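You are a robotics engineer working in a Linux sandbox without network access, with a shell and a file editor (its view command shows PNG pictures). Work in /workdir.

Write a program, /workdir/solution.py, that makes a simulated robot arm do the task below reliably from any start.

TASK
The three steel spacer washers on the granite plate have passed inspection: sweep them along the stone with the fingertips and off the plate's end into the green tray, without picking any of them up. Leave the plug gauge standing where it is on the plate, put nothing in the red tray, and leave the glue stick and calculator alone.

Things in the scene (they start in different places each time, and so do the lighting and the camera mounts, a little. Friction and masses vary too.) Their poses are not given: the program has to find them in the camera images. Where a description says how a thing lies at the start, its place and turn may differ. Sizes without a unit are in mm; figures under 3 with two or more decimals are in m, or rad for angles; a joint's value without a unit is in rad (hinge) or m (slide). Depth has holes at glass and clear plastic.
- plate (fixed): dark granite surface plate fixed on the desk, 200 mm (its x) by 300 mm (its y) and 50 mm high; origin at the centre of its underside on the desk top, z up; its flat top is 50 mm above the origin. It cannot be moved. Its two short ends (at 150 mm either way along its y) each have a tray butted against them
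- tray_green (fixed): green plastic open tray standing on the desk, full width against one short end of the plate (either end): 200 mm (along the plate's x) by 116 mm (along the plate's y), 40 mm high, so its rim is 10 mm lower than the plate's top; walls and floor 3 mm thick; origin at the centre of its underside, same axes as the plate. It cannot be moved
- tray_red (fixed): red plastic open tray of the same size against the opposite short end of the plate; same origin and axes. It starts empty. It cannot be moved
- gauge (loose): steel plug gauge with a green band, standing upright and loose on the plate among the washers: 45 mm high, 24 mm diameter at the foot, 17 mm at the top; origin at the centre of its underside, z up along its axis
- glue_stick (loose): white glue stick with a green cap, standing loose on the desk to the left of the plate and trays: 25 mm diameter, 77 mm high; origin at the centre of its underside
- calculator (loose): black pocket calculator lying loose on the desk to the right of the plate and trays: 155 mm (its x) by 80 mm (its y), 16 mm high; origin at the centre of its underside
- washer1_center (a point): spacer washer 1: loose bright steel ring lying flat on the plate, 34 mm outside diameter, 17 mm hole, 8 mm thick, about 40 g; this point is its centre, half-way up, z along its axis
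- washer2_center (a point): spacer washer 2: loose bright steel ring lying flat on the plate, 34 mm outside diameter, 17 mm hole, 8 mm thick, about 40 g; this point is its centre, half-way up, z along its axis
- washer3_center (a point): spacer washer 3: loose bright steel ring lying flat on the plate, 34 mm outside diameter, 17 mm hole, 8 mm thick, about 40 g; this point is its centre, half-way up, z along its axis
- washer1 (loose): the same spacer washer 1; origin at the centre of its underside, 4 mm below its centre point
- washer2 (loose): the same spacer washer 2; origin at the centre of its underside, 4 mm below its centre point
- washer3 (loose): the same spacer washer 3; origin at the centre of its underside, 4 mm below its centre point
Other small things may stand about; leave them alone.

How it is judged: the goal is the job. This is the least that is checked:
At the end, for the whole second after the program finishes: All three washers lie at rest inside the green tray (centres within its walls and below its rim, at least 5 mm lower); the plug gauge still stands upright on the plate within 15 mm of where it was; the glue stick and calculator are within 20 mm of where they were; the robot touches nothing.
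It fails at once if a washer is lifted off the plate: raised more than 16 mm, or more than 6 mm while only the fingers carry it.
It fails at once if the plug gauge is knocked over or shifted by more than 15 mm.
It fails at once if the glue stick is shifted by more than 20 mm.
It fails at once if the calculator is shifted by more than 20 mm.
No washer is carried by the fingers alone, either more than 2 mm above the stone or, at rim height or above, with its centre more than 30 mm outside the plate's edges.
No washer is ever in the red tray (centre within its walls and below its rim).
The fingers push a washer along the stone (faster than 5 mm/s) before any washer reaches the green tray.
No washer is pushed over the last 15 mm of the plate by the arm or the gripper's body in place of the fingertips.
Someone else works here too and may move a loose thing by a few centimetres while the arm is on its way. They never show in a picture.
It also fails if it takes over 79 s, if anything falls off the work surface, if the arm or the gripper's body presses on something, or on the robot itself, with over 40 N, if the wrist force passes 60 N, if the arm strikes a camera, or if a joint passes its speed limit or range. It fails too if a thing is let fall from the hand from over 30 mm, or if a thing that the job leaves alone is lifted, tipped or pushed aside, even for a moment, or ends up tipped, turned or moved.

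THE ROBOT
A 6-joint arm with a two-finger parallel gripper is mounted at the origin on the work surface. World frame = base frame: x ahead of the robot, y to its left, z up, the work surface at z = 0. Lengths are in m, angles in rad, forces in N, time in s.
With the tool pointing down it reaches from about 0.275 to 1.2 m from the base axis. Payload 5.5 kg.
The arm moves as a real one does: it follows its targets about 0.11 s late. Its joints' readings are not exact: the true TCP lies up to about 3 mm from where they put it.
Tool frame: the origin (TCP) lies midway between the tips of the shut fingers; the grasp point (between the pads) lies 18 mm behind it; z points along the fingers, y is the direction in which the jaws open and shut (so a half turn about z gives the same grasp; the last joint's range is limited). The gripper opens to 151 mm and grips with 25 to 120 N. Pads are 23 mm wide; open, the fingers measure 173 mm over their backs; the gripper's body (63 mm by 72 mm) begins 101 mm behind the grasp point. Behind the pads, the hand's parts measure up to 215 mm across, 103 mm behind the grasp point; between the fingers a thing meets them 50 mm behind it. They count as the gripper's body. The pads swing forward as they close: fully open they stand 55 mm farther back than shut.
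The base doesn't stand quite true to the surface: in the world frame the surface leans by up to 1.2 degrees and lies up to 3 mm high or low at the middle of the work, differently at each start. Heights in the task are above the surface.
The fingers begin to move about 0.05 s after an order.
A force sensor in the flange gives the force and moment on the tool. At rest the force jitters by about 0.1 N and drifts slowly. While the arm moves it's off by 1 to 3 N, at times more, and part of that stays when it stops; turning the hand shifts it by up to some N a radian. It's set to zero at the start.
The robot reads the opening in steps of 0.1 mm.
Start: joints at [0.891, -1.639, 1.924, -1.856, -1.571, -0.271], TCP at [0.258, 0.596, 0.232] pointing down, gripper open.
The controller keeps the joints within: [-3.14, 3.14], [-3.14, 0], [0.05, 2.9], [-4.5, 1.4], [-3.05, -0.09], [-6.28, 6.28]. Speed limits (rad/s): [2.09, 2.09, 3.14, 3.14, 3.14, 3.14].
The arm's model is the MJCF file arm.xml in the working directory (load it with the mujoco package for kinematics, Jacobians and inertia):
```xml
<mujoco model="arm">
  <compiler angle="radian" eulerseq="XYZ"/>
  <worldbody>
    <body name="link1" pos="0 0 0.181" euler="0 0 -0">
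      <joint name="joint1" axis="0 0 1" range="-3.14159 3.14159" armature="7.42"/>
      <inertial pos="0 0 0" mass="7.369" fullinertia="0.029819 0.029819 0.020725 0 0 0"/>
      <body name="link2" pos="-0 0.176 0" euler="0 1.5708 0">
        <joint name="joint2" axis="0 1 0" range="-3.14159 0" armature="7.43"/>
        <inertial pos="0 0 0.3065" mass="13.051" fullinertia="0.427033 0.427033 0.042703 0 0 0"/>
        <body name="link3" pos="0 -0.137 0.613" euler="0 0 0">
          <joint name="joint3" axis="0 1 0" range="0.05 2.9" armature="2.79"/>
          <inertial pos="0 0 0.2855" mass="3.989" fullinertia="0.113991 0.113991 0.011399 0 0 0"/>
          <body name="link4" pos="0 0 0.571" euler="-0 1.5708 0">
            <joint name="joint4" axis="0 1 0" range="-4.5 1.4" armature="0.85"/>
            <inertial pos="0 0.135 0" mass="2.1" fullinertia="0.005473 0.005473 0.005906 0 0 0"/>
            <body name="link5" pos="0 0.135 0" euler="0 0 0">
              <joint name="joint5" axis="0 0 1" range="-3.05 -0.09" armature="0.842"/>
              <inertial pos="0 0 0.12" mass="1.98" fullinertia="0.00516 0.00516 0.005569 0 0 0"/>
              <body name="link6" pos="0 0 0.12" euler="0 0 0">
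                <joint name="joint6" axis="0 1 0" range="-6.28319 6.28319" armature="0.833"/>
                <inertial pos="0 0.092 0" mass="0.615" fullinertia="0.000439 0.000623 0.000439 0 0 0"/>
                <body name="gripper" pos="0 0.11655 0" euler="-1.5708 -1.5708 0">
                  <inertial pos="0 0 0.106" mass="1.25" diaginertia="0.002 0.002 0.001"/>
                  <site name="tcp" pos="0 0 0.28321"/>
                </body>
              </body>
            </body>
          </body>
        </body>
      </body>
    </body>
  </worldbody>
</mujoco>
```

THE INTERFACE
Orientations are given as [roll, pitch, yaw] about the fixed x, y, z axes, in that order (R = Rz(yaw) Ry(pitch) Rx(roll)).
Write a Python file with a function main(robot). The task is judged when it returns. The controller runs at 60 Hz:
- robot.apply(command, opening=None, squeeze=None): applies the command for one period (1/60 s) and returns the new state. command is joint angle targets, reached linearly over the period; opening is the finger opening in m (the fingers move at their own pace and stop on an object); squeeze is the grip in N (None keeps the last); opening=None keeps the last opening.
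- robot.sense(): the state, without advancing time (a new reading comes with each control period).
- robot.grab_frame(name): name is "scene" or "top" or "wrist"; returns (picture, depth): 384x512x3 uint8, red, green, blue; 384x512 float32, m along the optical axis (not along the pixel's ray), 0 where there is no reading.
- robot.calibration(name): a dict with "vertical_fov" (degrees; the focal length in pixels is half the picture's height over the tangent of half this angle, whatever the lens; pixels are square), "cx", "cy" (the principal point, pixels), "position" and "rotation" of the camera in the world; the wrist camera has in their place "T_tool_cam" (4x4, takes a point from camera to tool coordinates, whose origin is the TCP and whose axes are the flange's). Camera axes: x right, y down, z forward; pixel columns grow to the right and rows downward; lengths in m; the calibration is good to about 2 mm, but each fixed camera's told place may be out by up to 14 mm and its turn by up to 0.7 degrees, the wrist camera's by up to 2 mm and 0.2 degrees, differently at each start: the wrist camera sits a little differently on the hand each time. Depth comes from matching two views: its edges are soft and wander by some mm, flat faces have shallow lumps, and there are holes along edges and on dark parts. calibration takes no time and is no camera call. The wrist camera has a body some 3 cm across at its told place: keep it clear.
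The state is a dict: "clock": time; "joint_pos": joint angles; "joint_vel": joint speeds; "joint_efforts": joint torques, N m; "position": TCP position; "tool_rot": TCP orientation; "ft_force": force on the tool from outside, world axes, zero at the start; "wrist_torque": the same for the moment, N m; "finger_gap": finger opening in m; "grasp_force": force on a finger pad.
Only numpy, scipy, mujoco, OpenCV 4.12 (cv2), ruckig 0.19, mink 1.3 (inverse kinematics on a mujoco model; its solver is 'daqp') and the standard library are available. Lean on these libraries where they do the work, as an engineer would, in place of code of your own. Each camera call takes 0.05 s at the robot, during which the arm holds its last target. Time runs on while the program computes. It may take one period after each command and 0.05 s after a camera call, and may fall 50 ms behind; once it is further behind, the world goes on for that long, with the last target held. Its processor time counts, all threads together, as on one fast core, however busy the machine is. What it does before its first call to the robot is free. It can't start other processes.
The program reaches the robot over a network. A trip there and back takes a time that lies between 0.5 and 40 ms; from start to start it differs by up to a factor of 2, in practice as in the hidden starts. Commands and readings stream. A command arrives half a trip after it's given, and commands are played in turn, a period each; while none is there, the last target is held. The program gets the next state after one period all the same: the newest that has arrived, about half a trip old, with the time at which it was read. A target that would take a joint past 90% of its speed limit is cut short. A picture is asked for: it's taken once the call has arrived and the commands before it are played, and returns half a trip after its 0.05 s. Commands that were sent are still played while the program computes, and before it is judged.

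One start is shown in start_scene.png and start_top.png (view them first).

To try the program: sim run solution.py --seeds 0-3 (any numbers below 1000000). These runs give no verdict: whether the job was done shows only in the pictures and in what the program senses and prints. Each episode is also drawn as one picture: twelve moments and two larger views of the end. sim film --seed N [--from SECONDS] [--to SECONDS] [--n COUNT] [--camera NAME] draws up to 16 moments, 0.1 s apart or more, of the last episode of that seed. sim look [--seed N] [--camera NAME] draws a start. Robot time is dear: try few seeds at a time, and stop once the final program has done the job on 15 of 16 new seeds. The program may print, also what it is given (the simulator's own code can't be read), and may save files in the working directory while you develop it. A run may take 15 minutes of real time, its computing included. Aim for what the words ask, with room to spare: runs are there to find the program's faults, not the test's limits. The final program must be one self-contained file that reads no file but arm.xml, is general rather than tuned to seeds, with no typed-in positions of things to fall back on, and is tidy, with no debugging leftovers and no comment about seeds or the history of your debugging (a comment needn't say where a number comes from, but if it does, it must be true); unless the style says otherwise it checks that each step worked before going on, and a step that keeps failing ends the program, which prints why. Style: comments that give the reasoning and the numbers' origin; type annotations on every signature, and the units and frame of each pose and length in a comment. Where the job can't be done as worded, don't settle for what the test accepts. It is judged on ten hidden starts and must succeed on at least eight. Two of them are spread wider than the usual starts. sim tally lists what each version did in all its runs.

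View /workdir/start_scene.png

View /workdir/start_top.png

```bash
cd /workdir; ls -la; cat arm.xml; sim --help; nproc; python3 -V
```

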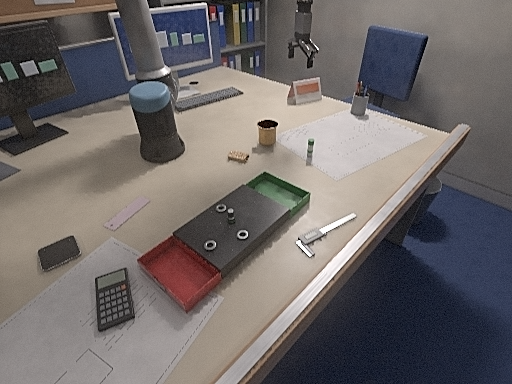

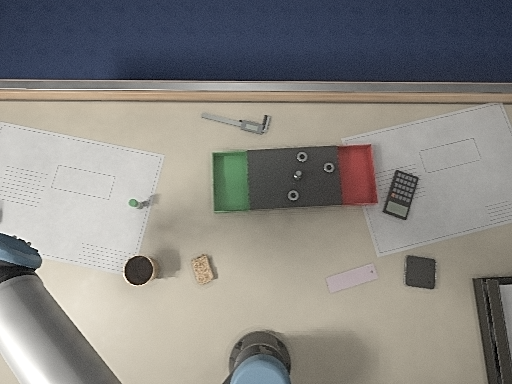

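```text
total 608
drwxr-xr-x  3 agent agent   4096 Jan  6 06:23 .
drwxr-xr-x 23 root  root    4096 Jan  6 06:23 ..
-rw-r--r--  1 agent agent   1917 Jan  1  1970 arm.xml
drwxr-xr-x  2 agent agent   4096 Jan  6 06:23 pics
-rw-r--r--  1 agent agent 325227 Jan  1  1970 start_scene.png
-rw-r--r--  1 agent agent 275145 Jan  1  1970 start_top.png
<mujoco model="arm">
  <compiler angle="radian" eulerseq="XYZ"/>
  <worldbody>
    <body name="link1" pos="0 0 0.181" euler="0 0 -0">
      <joint name="joint1" axis="0 0 1" range="-3.14159 3.14159" armature="7.42"/>
      <inertial pos="0 0 0" mass="7.369" fullinertia="0.029819 0.029819 0.020725 0 0 0"/>
      <body name="link2" pos="-0 0.176 0" euler="0 1.5708 0">
        <joint name="joint2" axis="0 1 0" range="-3.14159 0" armature="7.43"/>
        <inertial pos="0 0 0.3065" mass="13.051" fullinertia="0.427033 0.427033 0.042703 0 0 0"/>
        <body name="link3" pos="0 -0.137 0.613" euler="0 0 0">
          <joint name="joint3" axis="0 1 0" range="0.05 2.9" armature="2.79"/>
          <inertial pos="0 0 0.2855" mass="3.989" fullinertia="0.113991 0.113991 0.011399 0 0 0"/>
          <body name="link4" pos="0 0 0.571" euler="-0 1.5708 0">
            <joint name="joint4" axis="0 1 0" range="-4.5 1.4" armature="0.85"/>
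            <inertial pos="0 0.135 0" mass="2.1" fullinertia="0.005473 0.005473 0.005906 0 0 0"/>
            <body name="link5" pos="0 0.135 0" euler="0 0 0">
              <joint name="joint5" axis="0 0 1" range="-3.05 -0.09" armature="0.842"/>
              <inertial pos="0 0 0.12" mass="1.98" fullinertia="0.00516 0.00516 0.005569 0 0 0"/>
              <body name="link6" pos="0 0 0.12" euler="0 0 0">
                <joint name="joint6" axis="0 1 0" range="-6.28319 6.28319" armature="0.833"/>
                <inertial pos="0 0.092 0" mass="0.615" fullinertia="0.000439 0.000623 0.000439 0 0 0"/>
                <body name="gripper" pos="0 0.11655 0" euler="-1.5708 -1.5708 0">
                  <inertial pos="0 0 0.106" mass="1.25" diaginertia="0.002 0.002 0.001"/>
                  <site name="tcp" pos="0 0 0.28321"/>
                </body>
              </body>
            </body>
          </body>
        </body>
      </body>
    </body>
  </worldbody>
</mujoco>usage: sim [-h] {run,look,film,tally} ...

positional arguments:
  {run,look,film,tally}

options:
  -h, --help            show this help message and exit
4
Python 3.13.15
```

```bash
cd /workdir; sim run --help; sim look --help; sim film --help; for s in 0 1 2 3 4 5 6 7 8 9 10 11; do sim look --seed $s --camera top; done; ls pics
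```

```text
usage: sim run [-h] [--seeds SEEDS] [--film] program

positional arguments:
  program

options:
  -h, --help     show this help message and exit
  --seeds SEEDS
  --film
usage: sim look [-h] [--seed SEED] [--camera CAMERA]

options:
  -h, --help       show this help message and exit
  --seed SEED
  --camera CAMERA
usage: sim film [-h] [--seed SEED] [--from START] [--to STOP] [--n N]
                [--camera CAMERA]

options:
  -h, --help       show this help message and exit
  --seed SEED
  --from START
  --to STOP
  --n N
  --camera CAMERA
picture: /workdir/pics/look_1.png
picture: /workdir/pics/look_2.png
picture: /workdir/pics/look_3.png
picture: /workdir/pics/look_4.png
picture: /workdir/pics/look_5.png
picture: /workdir/pics/look_6.png
picture: /workdir/pics/look_7.png
picture: /workdir/pics/look_8.png
picture: /workdir/pics/look_9.png
picture: /workdir/pics/look_10.png
picture: /workdir/pics/look_11.png
picture: /workdir/pics/look_12.png
look_1.png
look_10.png
look_11.png
look_12.png
look_2.png
look_3.png
look_4.png
look_5.png
look_6.png
look_7.png
look_8.png
look_9.png
```

```bash
cd /workdir; python3 -c "
import cv2,numpy as np
im=[cv2.imread(f'pics/look_{i}.png') for i in range(1,13)]
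print(im[0].shape)
cv2.imwrite('m.png',np.vstack([np.hstack(im[i*3:i*3+3]) for i in range(4)]))"
```

View /workdir/m.png

```text
(384, 512, 3)
```

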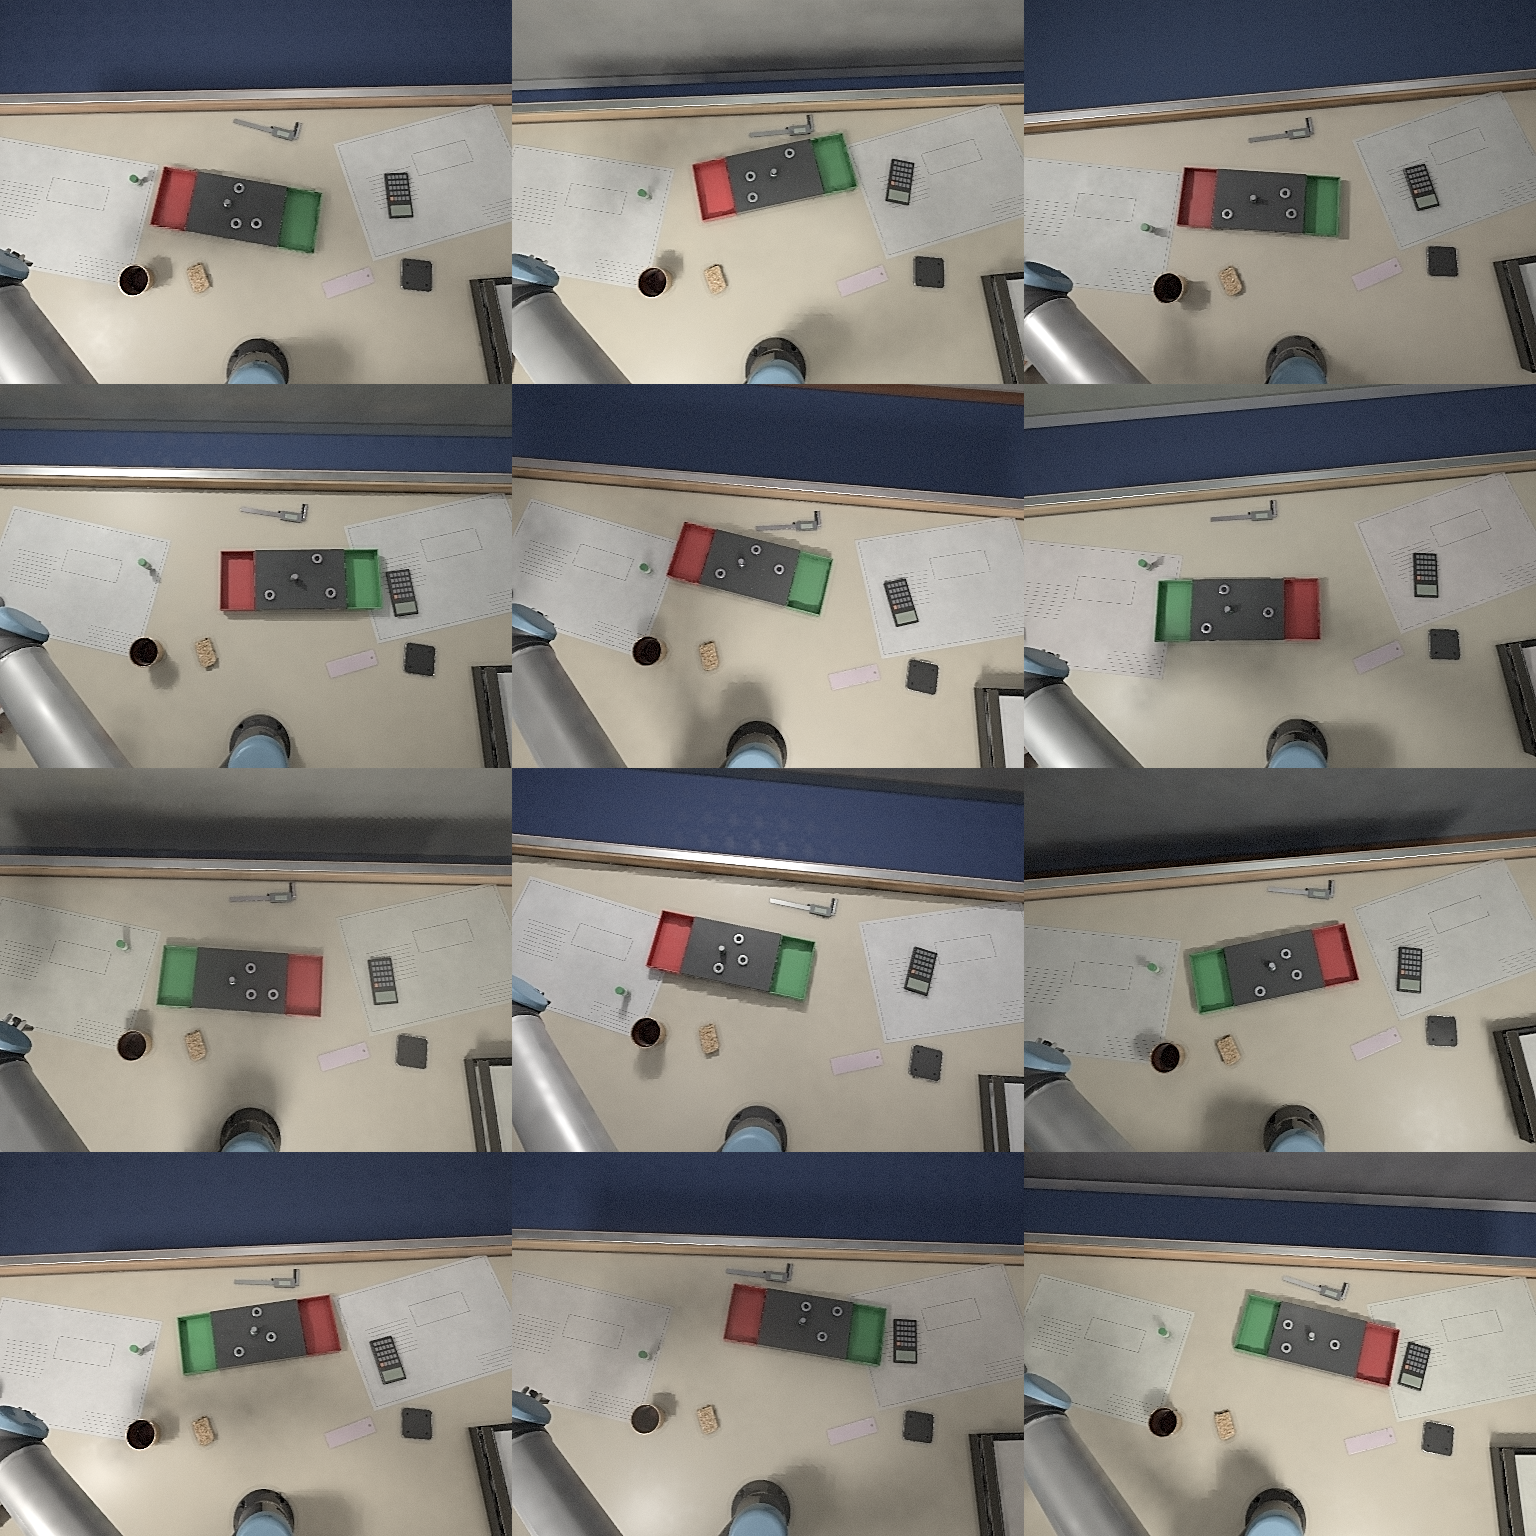

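```bash
cd /workdir; mkdir -p data; cat > probe.py <<'E'
import numpy as np, mujoco, pickle, cv2, time
from scipy.spatial.transform import Rotation as Ro
m=mujoco.MjModel.from_xml_path('arm.xml'); d=mujoco.MjData(m)
def fk(q):
    d.qpos[:]=q; mujoco.mj_kinematics(m,d); mujoco.mj_comPos(m,d)
    return d.site_xpos[0].copy(), d.site_xmat[0].reshape(3,3).copy()
def ik(p,R,q):
    q=np.array(q,float)
    for i in range(50):
        a,b=fk(q); e=np.r_[p-a,Ro.from_matrix(R@b.T).as_rotvec()]
        if np.linalg.norm(e)<1e-7:break
        J=np.zeros((6,6)); mujoco.mj_jacSite(m,d,J[:3],J[3:],0)
        dq=np.linalg.solve(J,e); q+=dq/max(1,abs(dq).max()/.3)
    return q
def main(r):
    s=r.sense(); print(s)
    cal={n:r.calibration(n) for n in('top','scene','wrist')}; print(cal)
    out={'cal':cal}
    q=np.array(s['joint_pos']); print(fk(q))
    def shot(k):
        for i in range(25): r.apply(q)
        out[k]={n:r.grab_frame(n) for n in cal}; out[k]['s']=r.sense()
    def go(p,R,T,o=0.0):
        nonlocal q
        q1=ik(np.array(p),R,q); print(q1)
        n=int(T*60)
        for i in range(1,n+1):
            u=i/n;u=u**3*(10-15*u+6*u*u); r.apply(q+(q1-q)*u,o)
        q=q1
    shot('a')
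    R0=fk(q)[1]
    def Rz(y): return Ro.from_euler('xyz',[np.pi,0,y]).as_matrix()
    y0=np.arctan2(R0[1,0],R0[0,0]);print(y0)
    go([.55,0,.25],Rz(y0-.9),2.5); shot('b')
    go([.55,0,.15],Rz(y0-.9),1.5); shot('c')
    go([.55,0,.15],Rz(y0-.9),.5,.025); shot('d')
    pickle.dump(out,open('data/p%d.pkl'%(time.time()%100000),'wb'))
E
sim run probe.py --seeds 0; ls data pics
```

```text
seed 0: ran (8.16 s)
  peaks (forces smoothed over 0.04 s; joint_speed as a share of its limit): {'wrist_N': 1.28, 'joint_speed': 0.43}
  printed:
    {'clock': 0.0, 'joint_pos': array([ 0.89099847, -1.63870059,  1.92420276, -1.85629954, -1.57079853,
           -0.27100414]), 'joint_vel': array([ 3.03799026e-04, -2.35513122e-04, -9.63398563e-05, -9.49516168e-04,
           -7.67531490e-04,  2.45470674e-04]), 'joint_efforts': array([ 1.19810024e-02, -4.10515543e+01, -4.70150114e+01, -4.54088215e+00,
           -2.02116256e-02,  1.95652119e-02]), 'position': array([0.25839126, 0.59645019, 0.23200934]), 'tool_rot': array([ 3.14159025e+00, -4.18404054e-07,  1.16200262e+00]), 'ft_force': array([0., 0., 0.]), 'wrist_torque': array([-4.26050118e-05, -5.99466128e-04,  3.62623295e-04]), 'grasp_force': 0.0, 'finger_gap': 0.150792}
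    {'top': {'vertical_fov': 55.771391938245564, 'cx': 258.8206880640971, 'cy': 190.5249917526633, 'position': array([ 0.31149161, -0.02502069,  1.21236368]), 'rotation': array([-2.92757994,  0.01390498, -1.60093954])}, 'scene': {'vertical_fov': 66.52433992371408, 'cx': 254.51358224741745, 'cy': 194.02850175115094, 'position': array([ 1.06274221, -0.49636875,  0.68552676]), 'rotation': array([-2.28138306, -0.01110304,  0.81912191])}, 'wrist': {'vertical_fov': 60.90709616652464, 'cx': 250.74270449554447, 'cy': 193.13064622787613, 'T_tool_cam': array([[-4.12603999e-04, -9.39899321e-01, -3.41451456e-01,
             9.35573973e-02],
           [ 9.99999866e-01, -2.80854849e-04, -4.35284897e-04,
             9.86890691e-03],
           [ 3.13225681e-04, -3.41451590e-01,  9.39899310e-01,
            -2.23318498e-01],
           [ 0.00000000e+00,  0.00000000e+00,  0.00000000e+00,
             1.00000000e+00]])}}
    (array([0.25839141, 0.59644878, 0.2320086 ]), array([[ 3.97499355e-01,  9.17602454e-01,  1.12390234e-06],
           [ 9.17602454e-01, -3.97499355e-01, -7.74478437e-06],
           [-6.65988269e-06,  4.10984233e-06, -1.00000000e+00]]))
    1.1620062894021026
    [-0.32189446 -1.82741666  2.04661894 -1.79000393 -1.57079326 -0.58389708]
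    [-0.32189446 -1.76751009  2.18671395 -1.9900055  -1.57079326 -0.58389708]
    [-0.32189446 -1.76751009  2.18671395 -1.9900055  -1.57079326 -0.58389708]
seed 0 drawn, picture: /workdir/pics/film_1_0.png
1 run
data:
p16725.pkl

pics:
film_1_0.png
look_1.png
look_10.png
look_11.png
look_12.png
look_2.png
look_3.png
look_4.png
look_5.png
look_6.png
look_7.png
look_8.png
look_9.png
```

```bash
cd /workdir; python3 -c "
import cv2,numpy as np,pickle,glob
o=pickle.load(open(glob.glob('data/p*')[0],'rb'))
rows=[]
for k in 'bcd':
  im,d=o[k]['wrist']; dd=cv2.applyColorMap(np.clip((d-.15)/.4*255,0,255).astype('u1'),cv2.COLORMAP_TURBO);dd[d==0]=0
  rows.append(np.hstack([im[...,::-1],dd,o[k]['scene'][0][...,::-1]]));print(o[k]['s'])
cv2.imwrite('m.png',np.vstack(rows))"
```

View /workdir/m.png

View /workdir/pics/film_1_0.png

```text
{'clock': 3.675, 'joint_pos': array([-0.32189685, -1.82741478,  2.04661752, -1.79000122, -1.57079476,
       -0.58389767]), 'joint_vel': array([-2.84737242e-04, -1.43153463e-05,  6.50510580e-04, -8.16400822e-04,
        9.40560160e-04, -2.72350675e-04]), 'joint_efforts': array([-4.08225056e-01, -2.24459688e+01, -4.79826765e+01, -4.42206707e+00,
       -2.92383753e-02,  1.81072502e-02]), 'position': array([ 5.50000495e-01, -1.19656640e-06,  2.50000017e-01]), 'tool_rot': array([-3.14159254e+00, -2.66151769e-06,  2.62000821e-01]), 'ft_force': array([ 6.02603519, -3.79860524, -0.56224392]), 'wrist_torque': array([-0.15384147, -0.18761752, -0.05565394]), 'grasp_force': 0.0, 'finger_gap': -0.0}
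{'clock': 5.7667, 'joint_pos': array([-0.32189505, -1.76750629,  2.18671533, -1.99000522, -1.57079454,
       -0.58389659]), 'joint_vel': array([ 0.00027438, -0.00032588,  0.00013485, -0.00077639,  0.00117879,
       -0.00086175]), 'joint_efforts': array([-4.02347947e-01, -2.55361631e+01, -4.51633918e+01, -4.45277188e+00,
       -1.96171965e-02, -1.05940165e-01]), 'position': array([5.50000010e-01, 5.12449522e-08, 1.49997457e-01]), 'tool_rot': array([-3.14159108e+00, -8.62705325e-07,  2.62001543e-01]), 'ft_force': array([ 5.13780042, -4.5240306 ,  0.15120136]), 'wrist_torque': array([-0.16668448, -0.16384808, -0.05712474]), 'grasp_force': 0.0, 'finger_gap': 0.0}
{'clock': 6.8583, 'joint_pos': array([-0.32189664, -1.76751062,  2.18671313, -1.99000678, -1.57079344,
       -0.58389622]), 'joint_vel': array([-6.54320048e-05,  3.98188957e-04, -1.33219419e-04,  1.70323893e-04,
        5.44601352e-04,  2.34715320e-04]), 'joint_efforts': array([-3.86418287e-01, -2.55064124e+01, -4.51854446e+01, -4.50969082e+00,
        2.97562881e-02, -5.21304517e-04]), 'position': array([ 5.50002189e-01, -1.08968221e-06,  1.50001318e-01]), 'tool_rot': array([ 3.14159068e+00, -8.22453671e-06,  2.61999577e-01]), 'ft_force': array([ 4.82493124, -4.445638  ,  0.25580405]), 'wrist_torque': array([-0.16177221, -0.16840046, -0.05736591]), 'grasp_force': 0.0, 'finger_gap': 0.02501}
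```

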